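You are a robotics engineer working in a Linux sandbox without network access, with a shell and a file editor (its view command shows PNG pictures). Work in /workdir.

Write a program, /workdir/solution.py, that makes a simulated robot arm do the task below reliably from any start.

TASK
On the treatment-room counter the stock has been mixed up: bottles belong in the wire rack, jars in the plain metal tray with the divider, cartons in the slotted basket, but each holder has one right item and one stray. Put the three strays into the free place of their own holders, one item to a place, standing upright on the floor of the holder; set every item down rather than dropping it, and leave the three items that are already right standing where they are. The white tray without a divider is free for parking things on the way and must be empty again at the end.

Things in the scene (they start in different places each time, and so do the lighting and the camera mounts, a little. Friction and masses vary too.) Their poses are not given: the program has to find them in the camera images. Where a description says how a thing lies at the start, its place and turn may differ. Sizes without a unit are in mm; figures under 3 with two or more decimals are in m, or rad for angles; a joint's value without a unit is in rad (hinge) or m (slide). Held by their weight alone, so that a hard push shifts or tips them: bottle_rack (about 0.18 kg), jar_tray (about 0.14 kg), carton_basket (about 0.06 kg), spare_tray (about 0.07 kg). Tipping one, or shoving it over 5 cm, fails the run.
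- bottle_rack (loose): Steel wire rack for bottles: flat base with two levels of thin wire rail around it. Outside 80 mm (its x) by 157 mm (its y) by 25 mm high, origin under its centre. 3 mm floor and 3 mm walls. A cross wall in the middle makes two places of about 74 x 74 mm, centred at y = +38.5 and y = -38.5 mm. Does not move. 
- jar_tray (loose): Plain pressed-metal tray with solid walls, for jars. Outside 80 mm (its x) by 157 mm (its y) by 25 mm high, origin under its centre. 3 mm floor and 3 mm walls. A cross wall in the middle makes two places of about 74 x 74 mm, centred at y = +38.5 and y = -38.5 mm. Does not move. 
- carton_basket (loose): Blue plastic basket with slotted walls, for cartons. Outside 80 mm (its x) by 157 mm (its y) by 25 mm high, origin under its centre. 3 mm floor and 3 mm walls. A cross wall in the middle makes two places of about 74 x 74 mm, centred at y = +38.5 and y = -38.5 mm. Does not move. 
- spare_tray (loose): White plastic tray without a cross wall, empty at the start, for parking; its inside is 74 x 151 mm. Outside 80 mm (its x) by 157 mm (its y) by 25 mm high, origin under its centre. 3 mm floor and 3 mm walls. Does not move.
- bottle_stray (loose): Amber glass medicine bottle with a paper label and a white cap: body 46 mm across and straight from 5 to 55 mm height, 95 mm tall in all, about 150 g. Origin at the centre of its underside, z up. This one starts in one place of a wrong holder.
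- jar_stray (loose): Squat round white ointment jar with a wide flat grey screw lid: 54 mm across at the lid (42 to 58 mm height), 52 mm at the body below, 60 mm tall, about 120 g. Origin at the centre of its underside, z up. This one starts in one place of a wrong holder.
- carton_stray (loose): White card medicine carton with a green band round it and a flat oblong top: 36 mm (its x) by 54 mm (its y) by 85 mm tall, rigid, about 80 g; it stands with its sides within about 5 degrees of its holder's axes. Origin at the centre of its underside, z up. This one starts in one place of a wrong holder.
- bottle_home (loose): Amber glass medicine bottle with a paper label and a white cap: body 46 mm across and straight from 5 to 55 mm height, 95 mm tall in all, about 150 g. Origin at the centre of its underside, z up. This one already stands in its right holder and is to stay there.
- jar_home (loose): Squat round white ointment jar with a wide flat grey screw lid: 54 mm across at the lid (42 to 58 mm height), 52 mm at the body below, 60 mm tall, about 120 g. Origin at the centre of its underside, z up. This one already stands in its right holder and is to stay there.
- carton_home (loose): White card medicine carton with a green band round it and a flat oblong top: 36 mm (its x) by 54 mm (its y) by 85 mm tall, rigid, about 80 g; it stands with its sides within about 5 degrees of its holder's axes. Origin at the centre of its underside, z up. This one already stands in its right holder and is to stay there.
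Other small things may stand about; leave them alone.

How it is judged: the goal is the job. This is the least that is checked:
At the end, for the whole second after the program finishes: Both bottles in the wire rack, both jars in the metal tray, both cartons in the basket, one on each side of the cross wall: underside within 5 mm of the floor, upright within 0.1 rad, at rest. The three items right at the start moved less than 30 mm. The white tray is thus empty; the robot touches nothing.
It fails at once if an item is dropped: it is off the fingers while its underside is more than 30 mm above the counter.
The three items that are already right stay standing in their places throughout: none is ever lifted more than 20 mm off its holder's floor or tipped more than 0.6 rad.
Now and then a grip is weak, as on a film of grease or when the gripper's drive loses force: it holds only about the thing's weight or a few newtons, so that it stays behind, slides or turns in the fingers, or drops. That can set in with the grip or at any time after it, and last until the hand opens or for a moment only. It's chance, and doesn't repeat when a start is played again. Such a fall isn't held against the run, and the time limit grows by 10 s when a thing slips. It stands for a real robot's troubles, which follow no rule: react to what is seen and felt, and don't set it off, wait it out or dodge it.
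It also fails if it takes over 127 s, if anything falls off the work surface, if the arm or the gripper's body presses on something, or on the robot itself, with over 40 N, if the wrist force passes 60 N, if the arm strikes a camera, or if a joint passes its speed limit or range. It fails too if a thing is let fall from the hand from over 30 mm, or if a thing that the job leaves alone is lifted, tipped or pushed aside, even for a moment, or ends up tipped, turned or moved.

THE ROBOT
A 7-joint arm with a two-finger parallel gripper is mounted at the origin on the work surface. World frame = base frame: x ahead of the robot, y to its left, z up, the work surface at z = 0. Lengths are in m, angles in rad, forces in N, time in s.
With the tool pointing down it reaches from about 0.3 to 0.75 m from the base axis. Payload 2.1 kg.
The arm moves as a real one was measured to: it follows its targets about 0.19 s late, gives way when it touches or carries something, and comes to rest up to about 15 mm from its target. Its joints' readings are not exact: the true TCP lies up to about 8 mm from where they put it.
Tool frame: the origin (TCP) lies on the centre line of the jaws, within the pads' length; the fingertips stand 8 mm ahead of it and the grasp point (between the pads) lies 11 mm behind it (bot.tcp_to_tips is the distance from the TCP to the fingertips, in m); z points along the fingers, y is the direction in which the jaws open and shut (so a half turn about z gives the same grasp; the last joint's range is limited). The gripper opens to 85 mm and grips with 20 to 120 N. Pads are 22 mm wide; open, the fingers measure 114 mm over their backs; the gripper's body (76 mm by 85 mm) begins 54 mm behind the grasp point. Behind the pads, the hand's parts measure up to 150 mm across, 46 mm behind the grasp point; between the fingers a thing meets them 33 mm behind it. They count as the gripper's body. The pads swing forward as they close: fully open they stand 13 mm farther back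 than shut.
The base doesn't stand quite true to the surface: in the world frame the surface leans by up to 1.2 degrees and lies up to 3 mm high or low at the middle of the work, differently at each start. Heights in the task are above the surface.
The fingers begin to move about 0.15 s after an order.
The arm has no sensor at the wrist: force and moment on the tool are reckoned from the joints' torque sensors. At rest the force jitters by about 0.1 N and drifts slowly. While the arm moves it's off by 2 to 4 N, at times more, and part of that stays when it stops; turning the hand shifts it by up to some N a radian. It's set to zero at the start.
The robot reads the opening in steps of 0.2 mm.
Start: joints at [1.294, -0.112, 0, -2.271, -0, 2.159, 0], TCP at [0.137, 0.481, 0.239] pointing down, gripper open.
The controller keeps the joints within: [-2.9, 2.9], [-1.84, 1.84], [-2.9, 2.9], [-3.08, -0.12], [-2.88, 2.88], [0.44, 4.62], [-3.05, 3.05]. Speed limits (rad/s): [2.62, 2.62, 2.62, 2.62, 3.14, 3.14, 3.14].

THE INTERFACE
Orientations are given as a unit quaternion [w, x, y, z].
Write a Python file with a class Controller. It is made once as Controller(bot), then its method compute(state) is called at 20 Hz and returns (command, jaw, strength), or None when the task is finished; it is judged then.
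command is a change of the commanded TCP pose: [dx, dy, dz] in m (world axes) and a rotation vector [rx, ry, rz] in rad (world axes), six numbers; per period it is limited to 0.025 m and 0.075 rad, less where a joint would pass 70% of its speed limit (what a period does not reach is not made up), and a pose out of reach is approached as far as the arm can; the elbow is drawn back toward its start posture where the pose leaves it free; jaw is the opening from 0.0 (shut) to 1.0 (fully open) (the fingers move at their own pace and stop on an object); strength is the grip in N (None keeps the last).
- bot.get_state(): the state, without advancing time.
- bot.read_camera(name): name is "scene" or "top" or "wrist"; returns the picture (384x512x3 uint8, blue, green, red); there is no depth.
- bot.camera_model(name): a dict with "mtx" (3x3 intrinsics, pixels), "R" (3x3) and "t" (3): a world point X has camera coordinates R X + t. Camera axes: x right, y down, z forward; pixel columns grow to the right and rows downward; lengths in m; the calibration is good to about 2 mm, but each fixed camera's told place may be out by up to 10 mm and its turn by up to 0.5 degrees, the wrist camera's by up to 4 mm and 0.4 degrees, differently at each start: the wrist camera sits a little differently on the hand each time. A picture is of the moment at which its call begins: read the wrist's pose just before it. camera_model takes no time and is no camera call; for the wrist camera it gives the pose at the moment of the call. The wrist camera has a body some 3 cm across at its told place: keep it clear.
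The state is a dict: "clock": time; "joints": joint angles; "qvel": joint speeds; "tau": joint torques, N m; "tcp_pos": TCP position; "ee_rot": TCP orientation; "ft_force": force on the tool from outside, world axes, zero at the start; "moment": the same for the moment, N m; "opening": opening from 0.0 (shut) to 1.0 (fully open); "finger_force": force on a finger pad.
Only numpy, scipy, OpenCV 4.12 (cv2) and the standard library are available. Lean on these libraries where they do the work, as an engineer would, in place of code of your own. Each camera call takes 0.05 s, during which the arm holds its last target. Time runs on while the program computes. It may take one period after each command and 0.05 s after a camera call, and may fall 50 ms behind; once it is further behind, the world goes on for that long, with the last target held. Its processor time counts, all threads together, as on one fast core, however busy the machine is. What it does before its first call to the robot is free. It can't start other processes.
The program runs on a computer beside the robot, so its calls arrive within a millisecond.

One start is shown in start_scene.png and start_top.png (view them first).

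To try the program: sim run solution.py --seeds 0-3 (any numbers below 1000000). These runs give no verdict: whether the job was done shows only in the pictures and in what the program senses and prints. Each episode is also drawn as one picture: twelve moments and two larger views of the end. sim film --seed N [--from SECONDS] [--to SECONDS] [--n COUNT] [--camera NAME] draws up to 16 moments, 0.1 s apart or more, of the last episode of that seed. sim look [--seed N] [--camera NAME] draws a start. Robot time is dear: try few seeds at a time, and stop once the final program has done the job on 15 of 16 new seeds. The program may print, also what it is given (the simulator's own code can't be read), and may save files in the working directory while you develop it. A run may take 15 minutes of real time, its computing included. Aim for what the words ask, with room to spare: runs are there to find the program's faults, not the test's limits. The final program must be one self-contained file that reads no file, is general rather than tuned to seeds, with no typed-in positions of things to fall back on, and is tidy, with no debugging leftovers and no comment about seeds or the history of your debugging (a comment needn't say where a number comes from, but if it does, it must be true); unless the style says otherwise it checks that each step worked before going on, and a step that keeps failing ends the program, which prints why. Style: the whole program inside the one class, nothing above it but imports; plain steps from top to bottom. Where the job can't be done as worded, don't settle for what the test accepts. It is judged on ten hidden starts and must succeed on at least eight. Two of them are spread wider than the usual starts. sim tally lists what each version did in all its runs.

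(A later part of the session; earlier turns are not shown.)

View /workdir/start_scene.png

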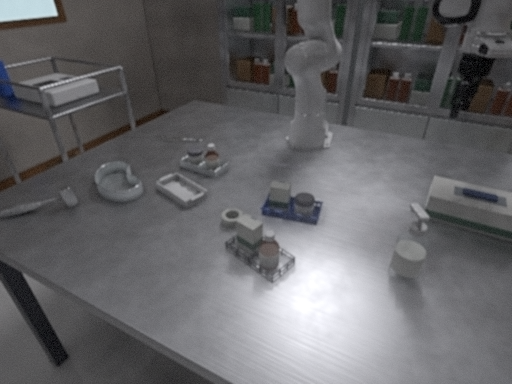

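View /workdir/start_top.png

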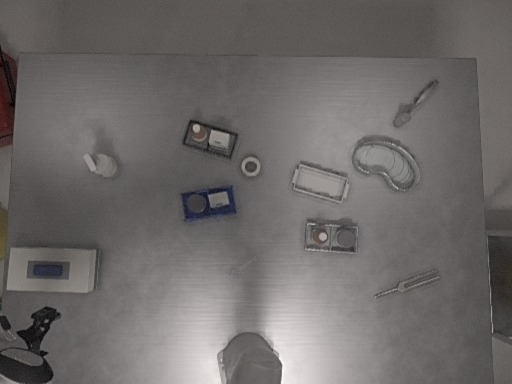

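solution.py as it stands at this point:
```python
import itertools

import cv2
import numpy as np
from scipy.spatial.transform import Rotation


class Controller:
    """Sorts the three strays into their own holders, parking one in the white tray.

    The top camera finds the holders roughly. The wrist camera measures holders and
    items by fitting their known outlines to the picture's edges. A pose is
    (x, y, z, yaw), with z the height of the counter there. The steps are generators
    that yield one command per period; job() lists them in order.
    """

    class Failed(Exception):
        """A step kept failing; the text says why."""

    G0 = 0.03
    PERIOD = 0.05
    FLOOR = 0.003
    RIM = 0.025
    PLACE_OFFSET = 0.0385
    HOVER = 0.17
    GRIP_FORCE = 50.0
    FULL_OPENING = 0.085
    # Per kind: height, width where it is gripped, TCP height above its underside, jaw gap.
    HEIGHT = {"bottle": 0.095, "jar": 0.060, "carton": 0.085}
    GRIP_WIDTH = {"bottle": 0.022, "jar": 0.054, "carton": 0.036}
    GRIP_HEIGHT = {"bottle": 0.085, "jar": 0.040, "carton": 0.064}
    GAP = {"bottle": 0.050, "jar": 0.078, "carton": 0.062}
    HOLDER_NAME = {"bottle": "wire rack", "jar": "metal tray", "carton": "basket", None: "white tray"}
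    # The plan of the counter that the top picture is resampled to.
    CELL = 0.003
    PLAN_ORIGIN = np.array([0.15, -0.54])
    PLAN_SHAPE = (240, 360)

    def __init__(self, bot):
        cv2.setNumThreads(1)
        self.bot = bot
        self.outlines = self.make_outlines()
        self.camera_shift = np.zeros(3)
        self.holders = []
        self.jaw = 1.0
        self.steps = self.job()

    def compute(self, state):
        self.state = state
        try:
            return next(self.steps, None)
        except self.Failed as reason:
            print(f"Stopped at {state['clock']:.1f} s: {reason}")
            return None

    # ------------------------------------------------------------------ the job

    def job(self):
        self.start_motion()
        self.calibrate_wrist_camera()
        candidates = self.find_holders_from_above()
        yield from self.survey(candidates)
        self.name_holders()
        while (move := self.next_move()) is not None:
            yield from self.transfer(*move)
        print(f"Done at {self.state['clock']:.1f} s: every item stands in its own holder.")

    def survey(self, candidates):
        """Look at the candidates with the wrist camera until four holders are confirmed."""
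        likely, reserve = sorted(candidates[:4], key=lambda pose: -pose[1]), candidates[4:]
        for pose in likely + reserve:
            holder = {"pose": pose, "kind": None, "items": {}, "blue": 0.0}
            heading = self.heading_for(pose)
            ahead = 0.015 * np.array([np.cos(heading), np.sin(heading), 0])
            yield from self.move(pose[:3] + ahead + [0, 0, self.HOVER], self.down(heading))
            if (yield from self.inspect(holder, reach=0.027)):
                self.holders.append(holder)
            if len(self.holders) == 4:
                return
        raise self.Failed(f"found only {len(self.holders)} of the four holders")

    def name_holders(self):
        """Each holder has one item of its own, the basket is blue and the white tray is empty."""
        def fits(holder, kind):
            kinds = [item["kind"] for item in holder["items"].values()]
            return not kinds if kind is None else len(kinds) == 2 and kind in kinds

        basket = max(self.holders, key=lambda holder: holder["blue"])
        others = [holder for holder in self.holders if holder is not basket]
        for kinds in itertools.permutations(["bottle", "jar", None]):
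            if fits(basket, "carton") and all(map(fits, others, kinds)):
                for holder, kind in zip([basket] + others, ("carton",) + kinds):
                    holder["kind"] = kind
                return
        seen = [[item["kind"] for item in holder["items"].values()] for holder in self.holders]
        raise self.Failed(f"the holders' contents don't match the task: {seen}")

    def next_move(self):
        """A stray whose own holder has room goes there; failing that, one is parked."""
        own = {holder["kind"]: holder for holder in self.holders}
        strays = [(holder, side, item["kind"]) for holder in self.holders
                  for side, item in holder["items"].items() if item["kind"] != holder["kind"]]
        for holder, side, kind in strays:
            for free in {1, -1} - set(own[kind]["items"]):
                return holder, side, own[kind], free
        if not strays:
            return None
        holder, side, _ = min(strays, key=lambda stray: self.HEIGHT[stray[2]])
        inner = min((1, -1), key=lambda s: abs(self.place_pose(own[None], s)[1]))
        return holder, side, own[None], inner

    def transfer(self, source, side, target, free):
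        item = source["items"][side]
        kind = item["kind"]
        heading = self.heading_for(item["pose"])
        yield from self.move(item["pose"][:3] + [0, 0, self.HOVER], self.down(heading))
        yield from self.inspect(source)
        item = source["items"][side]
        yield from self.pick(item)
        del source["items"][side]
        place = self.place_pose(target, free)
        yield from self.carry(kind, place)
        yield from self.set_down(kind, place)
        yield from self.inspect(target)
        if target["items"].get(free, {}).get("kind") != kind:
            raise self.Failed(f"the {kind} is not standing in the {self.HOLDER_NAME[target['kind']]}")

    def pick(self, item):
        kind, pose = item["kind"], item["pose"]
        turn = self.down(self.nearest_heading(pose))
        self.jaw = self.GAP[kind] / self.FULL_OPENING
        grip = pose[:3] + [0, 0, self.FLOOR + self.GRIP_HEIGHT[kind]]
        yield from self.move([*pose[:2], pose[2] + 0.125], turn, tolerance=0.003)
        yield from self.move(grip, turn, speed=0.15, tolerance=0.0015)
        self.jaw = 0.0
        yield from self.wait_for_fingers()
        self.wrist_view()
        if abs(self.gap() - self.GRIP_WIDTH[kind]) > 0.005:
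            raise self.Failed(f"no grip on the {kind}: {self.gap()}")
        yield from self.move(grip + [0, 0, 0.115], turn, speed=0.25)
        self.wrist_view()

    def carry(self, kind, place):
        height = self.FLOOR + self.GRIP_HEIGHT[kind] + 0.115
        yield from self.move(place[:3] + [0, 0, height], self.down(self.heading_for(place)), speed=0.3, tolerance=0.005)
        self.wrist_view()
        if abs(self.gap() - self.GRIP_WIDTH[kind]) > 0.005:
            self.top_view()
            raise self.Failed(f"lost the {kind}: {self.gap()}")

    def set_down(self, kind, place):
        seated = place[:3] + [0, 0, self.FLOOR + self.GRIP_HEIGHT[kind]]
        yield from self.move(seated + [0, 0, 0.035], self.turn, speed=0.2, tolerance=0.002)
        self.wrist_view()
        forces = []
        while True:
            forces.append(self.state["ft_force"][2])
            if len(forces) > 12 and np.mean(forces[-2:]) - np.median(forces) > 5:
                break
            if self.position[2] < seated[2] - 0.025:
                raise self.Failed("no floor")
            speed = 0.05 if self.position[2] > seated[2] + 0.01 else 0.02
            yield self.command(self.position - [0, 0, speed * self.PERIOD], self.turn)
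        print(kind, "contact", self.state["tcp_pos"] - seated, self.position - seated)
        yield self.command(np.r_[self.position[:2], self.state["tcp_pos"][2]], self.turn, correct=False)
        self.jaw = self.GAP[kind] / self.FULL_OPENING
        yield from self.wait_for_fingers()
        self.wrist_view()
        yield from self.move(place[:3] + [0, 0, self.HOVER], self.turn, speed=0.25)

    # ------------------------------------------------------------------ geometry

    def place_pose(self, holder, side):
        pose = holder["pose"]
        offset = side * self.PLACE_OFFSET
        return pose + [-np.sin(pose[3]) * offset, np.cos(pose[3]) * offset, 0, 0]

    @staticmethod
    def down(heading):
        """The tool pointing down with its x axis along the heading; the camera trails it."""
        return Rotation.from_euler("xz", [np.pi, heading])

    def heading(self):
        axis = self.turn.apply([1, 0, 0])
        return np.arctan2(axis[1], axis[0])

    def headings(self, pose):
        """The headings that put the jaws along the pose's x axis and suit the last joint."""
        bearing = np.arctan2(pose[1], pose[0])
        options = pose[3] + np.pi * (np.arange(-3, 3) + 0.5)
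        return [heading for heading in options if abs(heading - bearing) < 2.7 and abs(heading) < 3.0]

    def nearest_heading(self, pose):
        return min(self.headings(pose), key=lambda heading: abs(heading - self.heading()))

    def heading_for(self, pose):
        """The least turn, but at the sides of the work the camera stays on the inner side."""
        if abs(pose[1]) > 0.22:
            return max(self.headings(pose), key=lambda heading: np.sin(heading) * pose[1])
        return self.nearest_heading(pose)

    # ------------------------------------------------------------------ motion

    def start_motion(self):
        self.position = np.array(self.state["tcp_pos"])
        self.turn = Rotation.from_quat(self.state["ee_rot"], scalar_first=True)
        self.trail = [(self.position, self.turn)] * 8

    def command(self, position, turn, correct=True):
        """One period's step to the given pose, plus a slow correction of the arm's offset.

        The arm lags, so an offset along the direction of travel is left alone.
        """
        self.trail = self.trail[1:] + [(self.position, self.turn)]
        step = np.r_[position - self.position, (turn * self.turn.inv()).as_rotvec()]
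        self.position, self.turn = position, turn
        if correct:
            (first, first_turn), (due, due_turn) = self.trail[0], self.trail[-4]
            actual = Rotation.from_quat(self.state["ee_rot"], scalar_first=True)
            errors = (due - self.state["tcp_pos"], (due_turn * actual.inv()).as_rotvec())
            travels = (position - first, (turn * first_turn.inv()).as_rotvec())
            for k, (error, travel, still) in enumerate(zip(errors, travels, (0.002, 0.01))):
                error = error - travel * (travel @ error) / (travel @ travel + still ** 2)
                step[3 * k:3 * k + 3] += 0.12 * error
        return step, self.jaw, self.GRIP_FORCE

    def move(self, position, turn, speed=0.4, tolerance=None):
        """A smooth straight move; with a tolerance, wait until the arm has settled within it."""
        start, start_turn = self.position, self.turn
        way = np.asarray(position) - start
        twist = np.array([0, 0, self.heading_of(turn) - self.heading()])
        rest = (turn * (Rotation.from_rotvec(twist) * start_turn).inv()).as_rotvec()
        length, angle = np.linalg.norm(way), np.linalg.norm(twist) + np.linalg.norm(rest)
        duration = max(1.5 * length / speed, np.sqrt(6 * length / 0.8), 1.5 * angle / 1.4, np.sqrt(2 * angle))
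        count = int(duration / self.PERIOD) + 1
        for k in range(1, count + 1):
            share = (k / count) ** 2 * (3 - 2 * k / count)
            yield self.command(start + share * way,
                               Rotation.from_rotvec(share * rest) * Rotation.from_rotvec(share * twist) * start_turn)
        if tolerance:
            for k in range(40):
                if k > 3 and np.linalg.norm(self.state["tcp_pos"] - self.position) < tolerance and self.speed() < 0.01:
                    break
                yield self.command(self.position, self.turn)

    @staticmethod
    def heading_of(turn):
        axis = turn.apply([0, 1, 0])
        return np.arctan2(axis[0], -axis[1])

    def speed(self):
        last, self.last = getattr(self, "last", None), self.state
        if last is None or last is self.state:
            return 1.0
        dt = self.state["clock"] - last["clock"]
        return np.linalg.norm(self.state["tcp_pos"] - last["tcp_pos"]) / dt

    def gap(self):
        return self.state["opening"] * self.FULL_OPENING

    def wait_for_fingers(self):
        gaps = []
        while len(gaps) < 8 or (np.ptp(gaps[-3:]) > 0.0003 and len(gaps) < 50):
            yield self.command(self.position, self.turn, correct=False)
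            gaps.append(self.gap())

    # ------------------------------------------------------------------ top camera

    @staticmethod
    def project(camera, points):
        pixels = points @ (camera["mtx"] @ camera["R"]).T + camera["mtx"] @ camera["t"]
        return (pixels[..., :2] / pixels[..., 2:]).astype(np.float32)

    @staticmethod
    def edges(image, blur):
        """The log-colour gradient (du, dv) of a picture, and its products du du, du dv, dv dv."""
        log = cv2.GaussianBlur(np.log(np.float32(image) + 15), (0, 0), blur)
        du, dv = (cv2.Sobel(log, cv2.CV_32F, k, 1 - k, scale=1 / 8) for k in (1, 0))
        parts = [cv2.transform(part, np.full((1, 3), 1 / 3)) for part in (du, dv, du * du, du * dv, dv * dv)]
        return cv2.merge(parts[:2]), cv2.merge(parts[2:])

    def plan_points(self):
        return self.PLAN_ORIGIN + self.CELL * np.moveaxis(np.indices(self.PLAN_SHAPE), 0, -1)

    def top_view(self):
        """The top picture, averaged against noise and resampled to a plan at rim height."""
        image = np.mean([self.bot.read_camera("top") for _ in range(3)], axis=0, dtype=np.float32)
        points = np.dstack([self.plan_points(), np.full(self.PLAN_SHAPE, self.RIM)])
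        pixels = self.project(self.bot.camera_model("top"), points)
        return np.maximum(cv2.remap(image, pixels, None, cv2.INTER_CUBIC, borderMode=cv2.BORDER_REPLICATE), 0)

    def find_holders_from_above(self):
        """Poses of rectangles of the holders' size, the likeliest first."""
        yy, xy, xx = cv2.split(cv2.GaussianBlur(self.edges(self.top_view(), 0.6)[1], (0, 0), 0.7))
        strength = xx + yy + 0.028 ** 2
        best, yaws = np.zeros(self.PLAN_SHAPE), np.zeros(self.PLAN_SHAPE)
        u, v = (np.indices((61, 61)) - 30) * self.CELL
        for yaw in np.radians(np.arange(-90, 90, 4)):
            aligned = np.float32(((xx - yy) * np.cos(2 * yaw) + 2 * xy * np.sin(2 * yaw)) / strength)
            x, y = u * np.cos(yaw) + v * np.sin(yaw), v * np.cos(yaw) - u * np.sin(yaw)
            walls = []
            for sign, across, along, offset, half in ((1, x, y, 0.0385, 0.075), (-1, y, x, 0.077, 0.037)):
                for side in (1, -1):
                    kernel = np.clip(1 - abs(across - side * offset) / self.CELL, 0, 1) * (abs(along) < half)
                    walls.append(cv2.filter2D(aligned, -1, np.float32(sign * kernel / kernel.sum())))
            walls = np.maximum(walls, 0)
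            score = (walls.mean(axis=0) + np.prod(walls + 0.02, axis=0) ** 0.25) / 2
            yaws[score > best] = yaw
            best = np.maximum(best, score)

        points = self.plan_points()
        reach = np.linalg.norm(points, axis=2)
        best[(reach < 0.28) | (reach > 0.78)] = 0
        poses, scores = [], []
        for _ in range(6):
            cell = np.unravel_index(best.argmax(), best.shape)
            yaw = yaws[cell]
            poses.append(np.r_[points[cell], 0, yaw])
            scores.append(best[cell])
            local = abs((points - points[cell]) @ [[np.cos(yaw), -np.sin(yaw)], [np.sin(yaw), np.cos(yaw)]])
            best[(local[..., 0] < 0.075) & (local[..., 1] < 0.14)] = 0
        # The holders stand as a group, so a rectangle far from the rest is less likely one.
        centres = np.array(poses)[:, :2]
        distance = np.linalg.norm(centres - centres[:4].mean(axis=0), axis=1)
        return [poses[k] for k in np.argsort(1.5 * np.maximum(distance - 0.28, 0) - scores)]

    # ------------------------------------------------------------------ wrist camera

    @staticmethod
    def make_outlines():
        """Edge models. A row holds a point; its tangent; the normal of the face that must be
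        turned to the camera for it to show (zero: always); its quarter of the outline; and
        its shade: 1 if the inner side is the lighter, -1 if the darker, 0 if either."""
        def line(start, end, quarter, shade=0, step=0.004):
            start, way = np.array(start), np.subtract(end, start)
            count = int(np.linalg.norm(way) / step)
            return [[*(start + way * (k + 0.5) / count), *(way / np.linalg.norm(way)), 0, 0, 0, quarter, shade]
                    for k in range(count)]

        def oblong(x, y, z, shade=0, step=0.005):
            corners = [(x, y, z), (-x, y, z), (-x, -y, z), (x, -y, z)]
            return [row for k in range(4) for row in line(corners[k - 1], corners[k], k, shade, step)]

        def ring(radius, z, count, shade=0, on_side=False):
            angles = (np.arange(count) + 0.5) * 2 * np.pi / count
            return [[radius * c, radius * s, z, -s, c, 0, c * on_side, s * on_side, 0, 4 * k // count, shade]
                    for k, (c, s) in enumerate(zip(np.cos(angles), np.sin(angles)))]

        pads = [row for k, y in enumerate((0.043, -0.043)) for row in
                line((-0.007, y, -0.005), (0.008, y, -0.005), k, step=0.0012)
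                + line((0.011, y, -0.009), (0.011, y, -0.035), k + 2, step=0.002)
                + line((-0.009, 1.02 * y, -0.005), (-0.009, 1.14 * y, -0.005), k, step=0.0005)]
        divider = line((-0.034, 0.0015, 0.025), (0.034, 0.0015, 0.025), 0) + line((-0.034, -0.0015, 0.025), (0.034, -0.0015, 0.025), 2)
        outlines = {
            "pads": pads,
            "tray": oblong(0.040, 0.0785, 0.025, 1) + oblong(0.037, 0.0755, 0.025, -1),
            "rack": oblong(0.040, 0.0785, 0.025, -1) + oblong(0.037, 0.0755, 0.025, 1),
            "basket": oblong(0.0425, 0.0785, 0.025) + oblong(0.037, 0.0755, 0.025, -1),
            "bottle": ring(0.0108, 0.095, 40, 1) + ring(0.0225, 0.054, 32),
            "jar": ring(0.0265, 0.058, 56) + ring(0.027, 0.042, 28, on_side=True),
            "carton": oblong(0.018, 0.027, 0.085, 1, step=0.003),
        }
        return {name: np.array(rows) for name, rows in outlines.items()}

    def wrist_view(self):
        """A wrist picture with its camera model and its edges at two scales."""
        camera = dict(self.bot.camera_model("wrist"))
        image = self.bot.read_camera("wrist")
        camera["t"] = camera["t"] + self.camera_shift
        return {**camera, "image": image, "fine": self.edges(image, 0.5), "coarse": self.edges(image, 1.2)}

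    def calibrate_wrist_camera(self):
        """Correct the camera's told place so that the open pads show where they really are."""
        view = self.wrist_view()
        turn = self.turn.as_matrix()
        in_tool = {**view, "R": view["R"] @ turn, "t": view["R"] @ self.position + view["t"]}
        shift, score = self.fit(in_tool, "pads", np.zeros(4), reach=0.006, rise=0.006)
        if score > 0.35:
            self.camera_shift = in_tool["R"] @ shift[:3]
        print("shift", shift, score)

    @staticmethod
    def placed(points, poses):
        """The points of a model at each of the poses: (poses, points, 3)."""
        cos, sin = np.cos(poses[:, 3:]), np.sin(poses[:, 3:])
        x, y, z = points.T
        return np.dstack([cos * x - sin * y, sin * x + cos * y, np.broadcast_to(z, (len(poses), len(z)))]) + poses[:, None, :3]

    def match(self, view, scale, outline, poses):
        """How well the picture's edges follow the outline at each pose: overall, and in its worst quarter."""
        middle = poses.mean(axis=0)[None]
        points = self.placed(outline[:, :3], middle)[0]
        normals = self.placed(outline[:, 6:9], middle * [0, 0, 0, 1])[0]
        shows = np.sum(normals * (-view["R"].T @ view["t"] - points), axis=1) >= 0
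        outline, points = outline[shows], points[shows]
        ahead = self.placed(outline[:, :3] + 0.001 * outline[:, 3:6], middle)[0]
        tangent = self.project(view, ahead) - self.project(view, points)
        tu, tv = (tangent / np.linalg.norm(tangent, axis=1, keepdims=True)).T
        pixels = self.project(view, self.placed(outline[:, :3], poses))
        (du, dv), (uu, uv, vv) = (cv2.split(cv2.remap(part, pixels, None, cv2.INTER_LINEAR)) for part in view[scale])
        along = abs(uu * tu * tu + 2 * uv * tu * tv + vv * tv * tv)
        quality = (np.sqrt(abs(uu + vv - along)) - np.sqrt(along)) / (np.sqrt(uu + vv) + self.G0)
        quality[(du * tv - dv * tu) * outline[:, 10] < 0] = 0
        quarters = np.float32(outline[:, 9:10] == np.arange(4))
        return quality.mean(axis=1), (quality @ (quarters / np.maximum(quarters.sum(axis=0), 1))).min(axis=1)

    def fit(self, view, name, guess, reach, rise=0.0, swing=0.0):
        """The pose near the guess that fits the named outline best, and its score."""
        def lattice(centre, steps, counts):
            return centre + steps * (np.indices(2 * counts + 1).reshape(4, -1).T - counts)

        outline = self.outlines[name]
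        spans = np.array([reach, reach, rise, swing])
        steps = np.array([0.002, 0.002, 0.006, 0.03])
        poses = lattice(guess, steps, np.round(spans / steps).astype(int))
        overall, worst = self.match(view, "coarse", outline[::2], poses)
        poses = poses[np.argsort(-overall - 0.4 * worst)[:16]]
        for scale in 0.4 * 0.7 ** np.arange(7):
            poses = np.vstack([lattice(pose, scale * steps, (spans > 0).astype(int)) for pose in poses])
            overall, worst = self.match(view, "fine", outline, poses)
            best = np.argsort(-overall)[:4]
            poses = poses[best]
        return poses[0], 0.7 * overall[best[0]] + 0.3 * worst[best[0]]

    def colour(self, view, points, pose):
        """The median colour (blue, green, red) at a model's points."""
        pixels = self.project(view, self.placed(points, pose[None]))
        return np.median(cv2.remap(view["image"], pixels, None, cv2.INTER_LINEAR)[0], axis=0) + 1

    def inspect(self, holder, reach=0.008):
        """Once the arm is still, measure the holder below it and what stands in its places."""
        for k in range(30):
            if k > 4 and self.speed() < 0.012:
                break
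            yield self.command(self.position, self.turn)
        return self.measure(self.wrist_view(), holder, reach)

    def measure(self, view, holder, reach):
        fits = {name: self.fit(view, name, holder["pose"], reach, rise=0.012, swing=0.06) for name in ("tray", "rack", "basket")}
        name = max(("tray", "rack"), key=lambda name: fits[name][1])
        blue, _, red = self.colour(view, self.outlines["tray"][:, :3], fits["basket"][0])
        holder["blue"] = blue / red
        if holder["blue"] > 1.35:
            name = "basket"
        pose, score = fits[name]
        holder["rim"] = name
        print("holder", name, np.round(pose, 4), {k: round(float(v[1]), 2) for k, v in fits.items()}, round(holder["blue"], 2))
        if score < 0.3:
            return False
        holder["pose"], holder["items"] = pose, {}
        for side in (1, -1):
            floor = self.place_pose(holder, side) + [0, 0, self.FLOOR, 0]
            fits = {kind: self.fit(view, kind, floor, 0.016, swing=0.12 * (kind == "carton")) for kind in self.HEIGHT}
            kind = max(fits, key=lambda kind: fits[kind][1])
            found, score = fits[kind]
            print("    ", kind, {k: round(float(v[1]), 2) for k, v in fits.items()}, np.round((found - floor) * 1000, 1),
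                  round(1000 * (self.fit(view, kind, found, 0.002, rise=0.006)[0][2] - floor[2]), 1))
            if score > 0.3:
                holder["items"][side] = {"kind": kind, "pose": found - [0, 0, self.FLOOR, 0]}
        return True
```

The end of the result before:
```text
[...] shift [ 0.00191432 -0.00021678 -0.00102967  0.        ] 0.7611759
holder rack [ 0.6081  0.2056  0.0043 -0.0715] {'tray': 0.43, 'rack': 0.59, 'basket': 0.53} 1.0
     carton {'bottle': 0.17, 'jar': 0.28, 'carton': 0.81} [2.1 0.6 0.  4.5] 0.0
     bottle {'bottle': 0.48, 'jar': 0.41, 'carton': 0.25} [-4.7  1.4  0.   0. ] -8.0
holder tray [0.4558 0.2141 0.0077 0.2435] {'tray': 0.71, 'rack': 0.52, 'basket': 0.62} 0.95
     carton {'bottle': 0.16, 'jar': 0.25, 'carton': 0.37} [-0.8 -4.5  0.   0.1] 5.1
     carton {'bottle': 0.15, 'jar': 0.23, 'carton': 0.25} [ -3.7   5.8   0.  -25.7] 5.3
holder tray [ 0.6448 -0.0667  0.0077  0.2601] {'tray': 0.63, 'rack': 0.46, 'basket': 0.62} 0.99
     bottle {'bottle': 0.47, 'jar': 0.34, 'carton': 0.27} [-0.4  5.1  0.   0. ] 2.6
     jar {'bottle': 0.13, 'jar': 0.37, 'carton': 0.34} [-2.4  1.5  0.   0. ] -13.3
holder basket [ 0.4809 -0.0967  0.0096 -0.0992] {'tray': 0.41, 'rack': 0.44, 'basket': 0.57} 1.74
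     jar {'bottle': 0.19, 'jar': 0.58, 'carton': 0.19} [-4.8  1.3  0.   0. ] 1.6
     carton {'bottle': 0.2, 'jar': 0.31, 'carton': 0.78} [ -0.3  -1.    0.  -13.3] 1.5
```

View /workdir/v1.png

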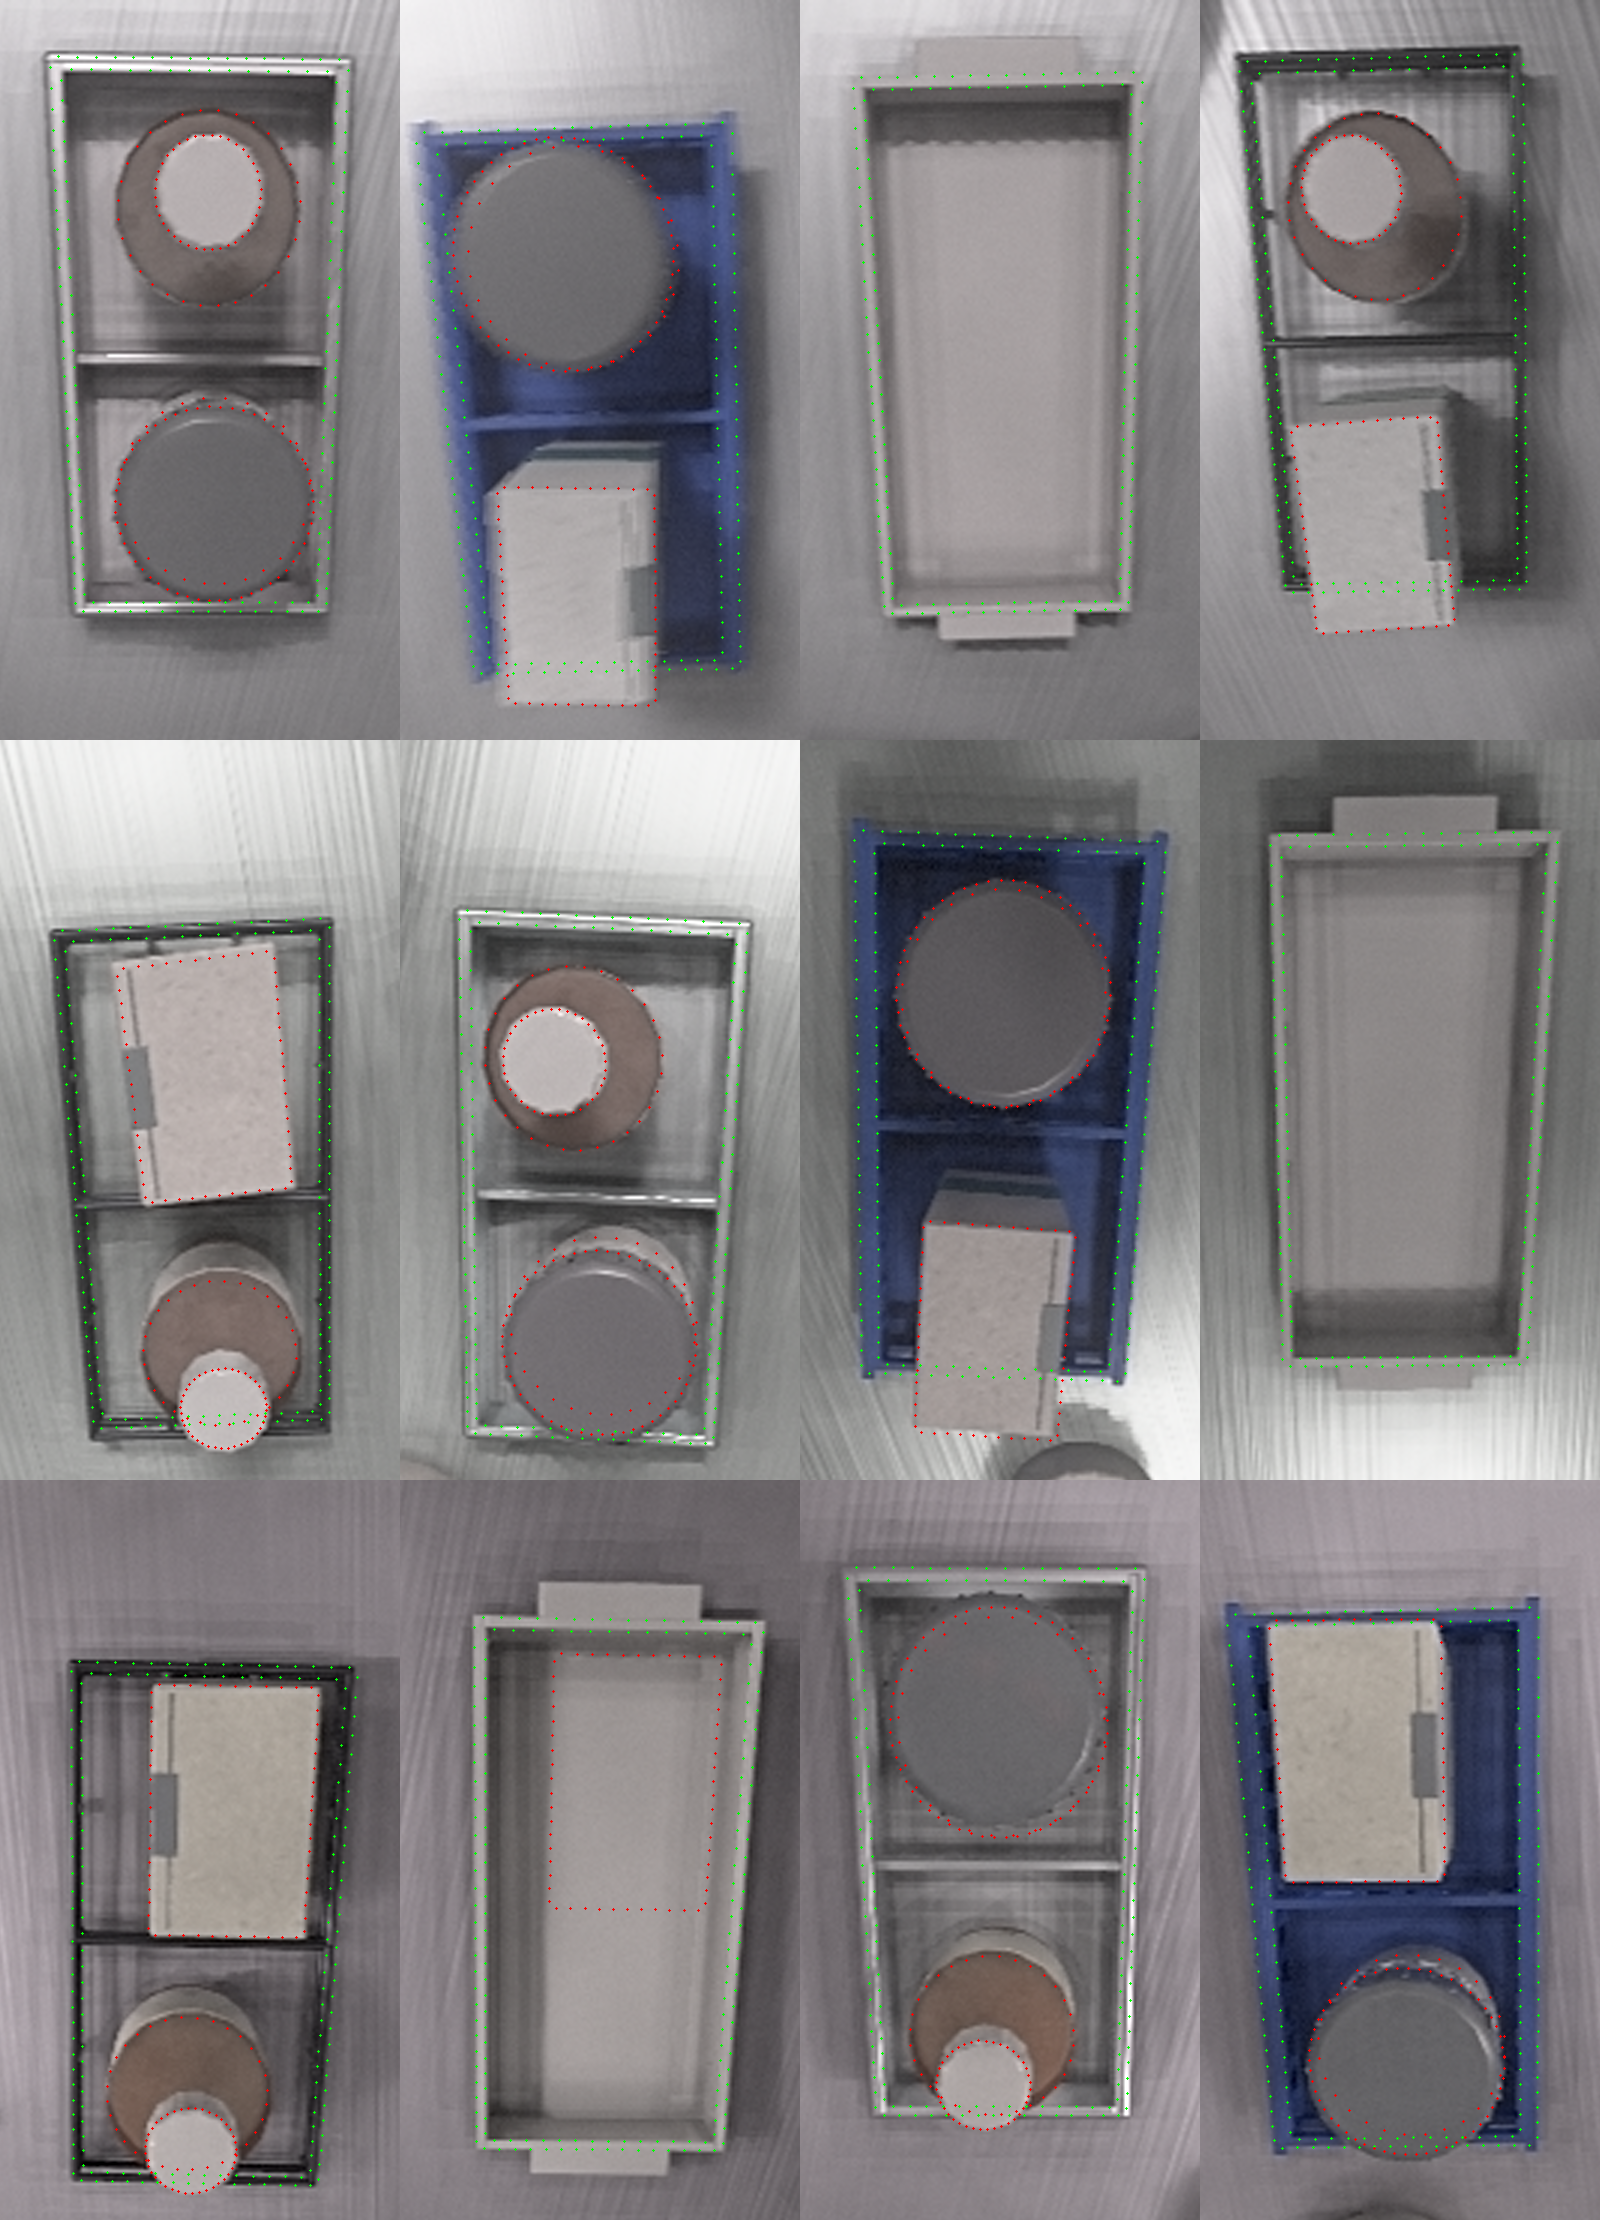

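```bash
cd /workdir; python3 - <<'E'
s=open('solution.py').read()
def between(a,b,new):
    global s
    i=s.index(a); j=s.index(b,i) if b else len(s); s=s[:i]+new+s[j:]
between('        divider = line(','        outlines = {','''        wire = [row for k, y in ((1, 0.0015), (3, -0.0015)) for row in
                line((22 * y, y, 0.025), (-22 * y, y, 0.025), k, -1)]
''')
s=s.replace('oblong(0.040, 0.0785, 0.025, -1) + oblong(0.037, 0.0755, 0.025, 1)','oblong(0.040, 0.0785, 0.025, -1, step=0.003) + wire')
s=s.replace("G0 = 0.03","G0 = 0.025")
between('    def survey(self','    def next_move','''    def survey(self, candidates):
        """Look at the candidates with the wrist camera until four holders are confirmed."""
        likely, reserve = sorted(candidates[:4], key=lambda pose: -pose[1]), candidates[4:]
        for guess in likely + reserve:
            heading = self.heading_for(guess)
            ahead = 0.015 * np.array([np.cos(heading), np.sin(heading), 0])
            yield from self.move(guess[:3] + ahead + [0, 0, self.HOVER], self.down(heading))
            view = yield from self.look()
            fits = {rim: self.fit(view, rim, guess, 0.026, rise=0.012, swing=0.06) for rim in ("tray", "rack", "basket")}
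            blue, _, red = self.colour(view, self.outlines["tray"][:, :3], fits["basket"][0])
            rim = "basket" if blue > 1.3 * red else max(("tray", "rack"), key=lambda rim: fits[rim][1])
            pose, score = fits[rim]
            print("holder", rim, np.round(pose, 4), {k: round(float(v[1]), 2) for k, v in fits.items()}, round(blue / red, 2))
            if score > 0.35:
                self.holders.append({"pose": pose, "rim": rim, "view": view, "items": {}})
            if len(self.holders) == 4:
                return
        raise self.Failed(f"found only {len(self.holders)} of the four holders")

    def level_holders(self):
        """The counter is flat: put the four measured heights on one gently leaning plane."""
        poses = np.array([holder["pose"] for holder in self.holders])
        self.middle = poses[:, :3].mean(axis=0)
        offsets = poses[:, :3] - self.middle
        self.slope = np.linalg.solve(offsets[:, :2].T @ offsets[:, :2] + 0.1 ** 2 * np.eye(2), offsets[:, :2].T @ offsets[:, 2])
        for holder in self.holders:
            holder["pose"], _ = self.fit(holder["view"], holder["rim"], self.on_counter(holder["pose"]), 0.004, swing=0.03)
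        print("level", self.middle, self.slope)

    def name_holders(self):
        """Choose the arrangement allowed by the task that fits all four pictures best."""
        found = [{(side, kind): self.find_item(holder["view"], kind, self.place_pose(holder, side))
                  for side in (1, -1) for kind in self.HEIGHT} for holder in self.holders]
        for f in found: print({k: round(float(v[1]), 2) for k, v in f.items()})
        arrangements = []
        for kinds in itertools.permutations(self.RIM_OF):
            for cycle in (["bottle", "jar", "carton"], ["bottle", "carton", "jar"]):
                for sides in itertools.product((1, -1), repeat=4):
                    contents = [{side: kind, -side: cycle[cycle.index(kind) - 1]} if kind else {}
                                for kind, side in zip(kinds, sides)]
                    score = sum(fits[entry][1] for fits, content in zip(found, contents) for entry in content.items())
                    score += sum(0.3 * (holder["rim"] == self.RIM_OF[kind]) for holder, kind in zip(self.holders, kinds))
                    arrangements.append((score, kinds, contents))
        _, kinds, contents = max(arrangements, key=lambda arrangement: arrangement[0])
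        print(kinds, contents)
        for holder, fits, kind, content in zip(self.holders, found, kinds, contents):
            holder["kind"] = kind
            for side, item_kind in content.items():
                pose, score = fits[side, item_kind]
                if score < 0.25:
                    raise self.Failed(f"can't make out the {item_kind} in the {self.HOLDER_NAME[kind]}")
                holder["items"][side] = {"kind": item_kind, "pose": pose}

''')
s=s.replace("        self.name_holders()","        self.level_holders()\n        self.name_holders()")
s=s.replace('''    HOLDER_NAME =''','''    RIM_OF = {"bottle": "rack", "jar": "tray", "carton": "basket", None: "tray"}
    HOLDER_NAME =''')
between('        yield from self.inspect(source)','        yield from self.pick(item)','''        view = yield from self.look()
        self.measure_holder(view, source)
        item["pose"], score = self.find_item(view, kind, self.place_pose(source, side))
        print("pick", kind, np.round(item["pose"], 4), round(score, 2))
''')
between('        yield from self.inspect(target)','    def pick(','''        view = yield from self.look()
        self.measure_holder(view, target)
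        pose, score = self.find_item(view, kind, self.place_pose(target, free))
        print("placed", kind, np.round(pose - self.place_pose(target, free), 4), round(score, 2), self.state["clock"])
        target["items"][free] = {"kind": kind, "pose": pose}

''')
between('    def inspect(self',None,'''    def look(self):
        """A wrist view, taken once the arm is still."""
        for k in range(30):
            if k > 4 and self.speed() < 0.012:
                break
            yield self.command(self.position, self.turn)
        return self.wrist_view()

    def measure_holder(self, view, holder):
        pose, score = self.fit(view, self.RIM_OF[holder["kind"]], holder["pose"], 0.01, swing=0.03)
        print("   holder", holder["kind"], np.round((pose - holder["pose"]) * 1000, 1), round(score, 2))
        holder["pose"] = pose

    def find_item(self, view, kind, place):
        floor = np.array([0, 0, self.FLOOR, 0])
        pose, score = self.fit(view, kind, place + floor, 0.016, swing=0.12 * (kind == "carton"))
        return pose - floor, score
''')
s=s.replace('''    @staticmethod
    def down(''','''    def on_counter(self, pose):
        return np.r_[pose[:2], self.middle[2] + self.slope @ (pose[:2] - self.middle[:2]), pose[3]]

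    @staticmethod
    def down(''')
open('solution.py','w').write(s)
E
cat > wrap.txt <<'E'


import pickle, time
Base = Controller
class Spy:
    def __init__(s, bot): s.bot=bot; s.pics=[]
    def __getattr__(s, n): return getattr(s.bot, n)
    def read_camera(s, n):
        st=s.bot.get_state(); m=s.bot.camera_model(n); im=s.bot.read_camera(n); s.pics.append((n,st,m,im)); return im
class Controller(Base):
    def __init__(s, bot):
        s.log=[]; super().__init__(Spy(bot))
    def compute(s, st):
        try: r=super().compute(st)
        except Exception:
            import traceback; print(traceback.format_exc()); r=None
        s.log.append((dict(st), s.position, r))
        if r is None or (st['clock']>124 and not hasattr(s,'saved')):
            s.saved=1; f='data/r_%d.pkl'%(time.time()%1e6); print(f); pickle.dump((s.bot.pics,s.log),open(f,'wb'))
        return r
E
cat > dev.sh <<'E'
cat solution.py wrap.txt $2 > dev.py; sim run dev.py --seeds $1 | cut -c1-220
E
bash dev.sh 0,1
```

```text
seed 0: ran (69.16 s, 2.81 s of it while the program computed)
  peaks (forces smoothed over 0.04 s; joint_speed as a share of its limit): {'wrist_N': 9.4, 'joint_speed': 0.41}
  printed:
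    shift [ 0.00373652 -0.00030968 -0.0003528   0.        ] 0.8285258
    holder tray [ 0.654   0.256   0.0089 -0.1925] {'tray': 0.66, 'rack': 0.5, 'basket': 0.64} 0.96
    holder basket [0.4614 0.2122 0.0104 0.183 ] {'tray': 0.33, 'rack': 0.53, 'basket': 0.51} 1.79
    holder rack [ 0.5058 -0.0272  0.0043 -0.3238] {'tray': 0.4, 'rack': 0.54, 'basket': 0.47} 1.02
    holder tray [ 0.6872 -0.099   0.0084 -0.3368] {'tray': 0.59, 'rack': 0.5, 'basket': 0.5} 0.98
    level [0.57710653 0.08549855 0.00800865] [0.0045395  0.00834205]
    {(1, 'bottle'): 0.15, (1, 'jar'): 0.21, (1, 'carton'): 0.22, (-1, 'bottle'): 0.13, (-1, 'jar'): 0.26, (-1, 'carton'): 0.27}
    {(1, 'bottle'): 0.15, (1, 'jar'): 0.22, (1, 'carton'): 0.33, (-1, 'bottle'): 0.15, (-1, 'jar'): 0.66, (-1, 'carton'): 0.23}
    {(1, 'bottle'): 0.51, (1, 'jar'): 0.31, (1, 'carton'): 0.25, (-1, 'bottle'): 0.19, (-1, 'jar'): 0.26, (-1, 'carton'): 0.82}
    {(1, 'bottle'): 0.14, (1, 'jar'): 0.45, (1, 'carton'): 0.19, (-1, 'bottle'): 0.61, (-1, 'jar'): 0.35, (-1, 'carton'): 0.36}
    (None, 'carton', 'bottle', 'jar') [{}, {1: 'carton', -1: 'jar'}, {1: 'bottle', -1: 'carton'}, {1: 'jar', -1: 'bottle'}]
       holder carton [-1.3 -1.   0.   2.2] 0.54
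    pick jar [0.4689 0.173  0.0085 0.1775] 0.6
    jar contact [0.00143027 0.00020344 0.00096688] [ 0.     0.    -0.017]
       holder None [-0.4  0.3  0.   4.8] 0.62
    placed jar [0.0082 0.0004 0.     0.    ] 0.48 24.9083
       holder bottle [-1.5 -2.2  0.  -3.6] 0.5
    pick carton [ 0.4924 -0.0633  0.0067 -0.3463] 0.79
    carton contact [0.00169863 0.00066928 0.0006331 ] [ 0.     0.    -0.017]
       holder carton [ 2.2 -0.1  0.  20.4] 0.54
    placed carton [ 0.001   0.0017  0.     -0.0265] 0.84 38.4083
       holder jar [-1.6 -1.   0.   1.7] 0.5
    pick bottle [ 0.6708 -0.1341  0.007  -0.333 ] 0.52
    bottle contact [ 3.27419658e-03 -6.84526273e-05  1.29525254e-04] [ 0.     0.    -0.019]
       holder bottle [0.2 0.5 0.  5. ] 0.61
    placed bottle [ 0.0049 -0.0012  0.      0.    ] 0.6 53.2083
       holder None [ 0.3 -0.6  0.  -1.2] 0.62
    pick jar [ 0.6545  0.2187  0.0098 -0.1883] 0.51
    jar contact [-0.00127489  0.00050729 -0.00045784] [ 0.     0.    -0.016]
       holder jar [0.3 0.3 0.  0.2] 0.49
    placed jar [ 0.0041 -0.0003  0.      0.    ] 0.41 67.8083
    Done at 67.8 s: every item stands in its own holder.
    data/r_224164.pkl
seed 1: ran (67.53 s, 3.08 s of it while the program computed)
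  peaks (forces smoothed over 0.04 s; joint_speed as a share of its limit): {'wrist_N': 8.49, 'joint_speed': 0.36}
  printed:
    shift [0.00310794 0.00357994 0.00041983 0.        ] 0.78104925
    holder rack [0.4084 0.2569 0.0035 0.3302] {'tray': 0.38, 'rack': 0.55, 'basket': 0.52} 1.03
    holder basket [ 0.5425  0.2133  0.005  -0.0445] {'tray': 0.37, 'rack': 0.47, 'basket': 0.51} 1.62
    holder tray [ 0.6782 -0.0528  0.0013  0.4066] {'tray': 0.68, 'rack': 0.52, 'basket': 0.64} 0.96
    holder tray [ 0.4893 -0.1025  0.0065  0.0455] {'tray': 0.73, 'rack': 0.57, 'basket': 0.68} 1.01
    level [0.52962356 0.07871293 0.00406405] [-0.01142191 -0.00398651]
    {(1, 'bottle'): 0.54, (1, 'jar'): 0.39, (1, 'carton'): 0.23, (-1, 'bottle'): 0.16, (-1, 'jar'): 0.22, (-1, 'carton'): 0.65}
    {(1, 'bottle'): 0.17, (1, 'jar'): 0.55, (1, 'carton'): 0.14, (-1, 'bottle'): 0.16, (-1, 'jar'): 0.23, (-1, 'carton'): 0.87}
    {(1, 'bottle'): 0.14, (1, 'jar'): 0.2, (1, 'carton'): 0.2, (-1, 'bottle'): 0.1, (-1, 'jar'): 0.23, (-1, 'carton'): 0.26}
    {(1, 'bottle'): 0.59, (1, 'jar'): 0.33, (1, 'carton'): 0.28, (-1, 'bottle'): 0.15, (-1, 'jar'): 0.58, (-1, 'carton'): 0.3}
    ('bottle', 'carton', None, 'jar') [{1: 'bottle', -1: 'carton'}, {-1: 'carton', 1: 'jar'}, {}, {-1: 'jar', 1: 'bottle'}]
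       holder carton [ 0.3 -0.6  0.  -1.4] 0.54
    pick jar [ 0.5445  0.2497  0.0034 -0.0457] 0.61
    jar contact [ 0.00055864  0.00061045 -0.00037753] [ 0.     0.    -0.013]
       holder None [0.4 0.  0.  1.4] 0.61
    placed jar [-0.0012 -0.0006  0.      0.    ] 0.42 25.725
       holder bottle [-0.9 -2.9  0.   1.2] 0.51
    pick carton [0.4172 0.2236 0.0047 0.3656] 0.72
    carton contact [ 4.06504327e-04  1.08756728e-04 -6.37759722e-05] [ 0.     0.    -0.018]
       holder carton [ 2.6  1.4  0.  -5.1] 0.41
    placed carton [ 0.0005  0.0003  0.     -0.0004] 0.84 38.675
       holder jar [-0.3 -0.6  0.  -0.6] 0.7
    pick bottle [ 0.4922 -0.0681  0.0052  0.0449] 0.52
    bottle contact [0.00140892 0.00034157 0.00210544] [ 0.    0.   -0.01]
       holder bottle [ 0.4 -0.4  0.  -0.2] 0.61
    placed bottle [0.0032 0.0017 0.     0.    ] 0.63 50.925
       holder None [-0.2  0.   0.  -2.2] 0.6
    pick jar [ 0.6656 -0.0184  0.0029  0.4044] 0.41
    jar contact [ 1.38463540e-03 -4.16755516e-04  4.09516884e-05] [ 0.     0.    -0.013]
       holder jar [0.2 0.2 0.  0.9] 0.65
    placed jar [ 0.0052  0.0018 -0.      0.    ] 0.43 66.175
    Done at 66.2 s: every item stands in its own holder.
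    data/r_224163.pkl
seed 0 drawn, picture: /workdir/pics/film_6_0.png
seed 1 drawn, picture: /workdir/pics/film_6_1.png
2 run
```

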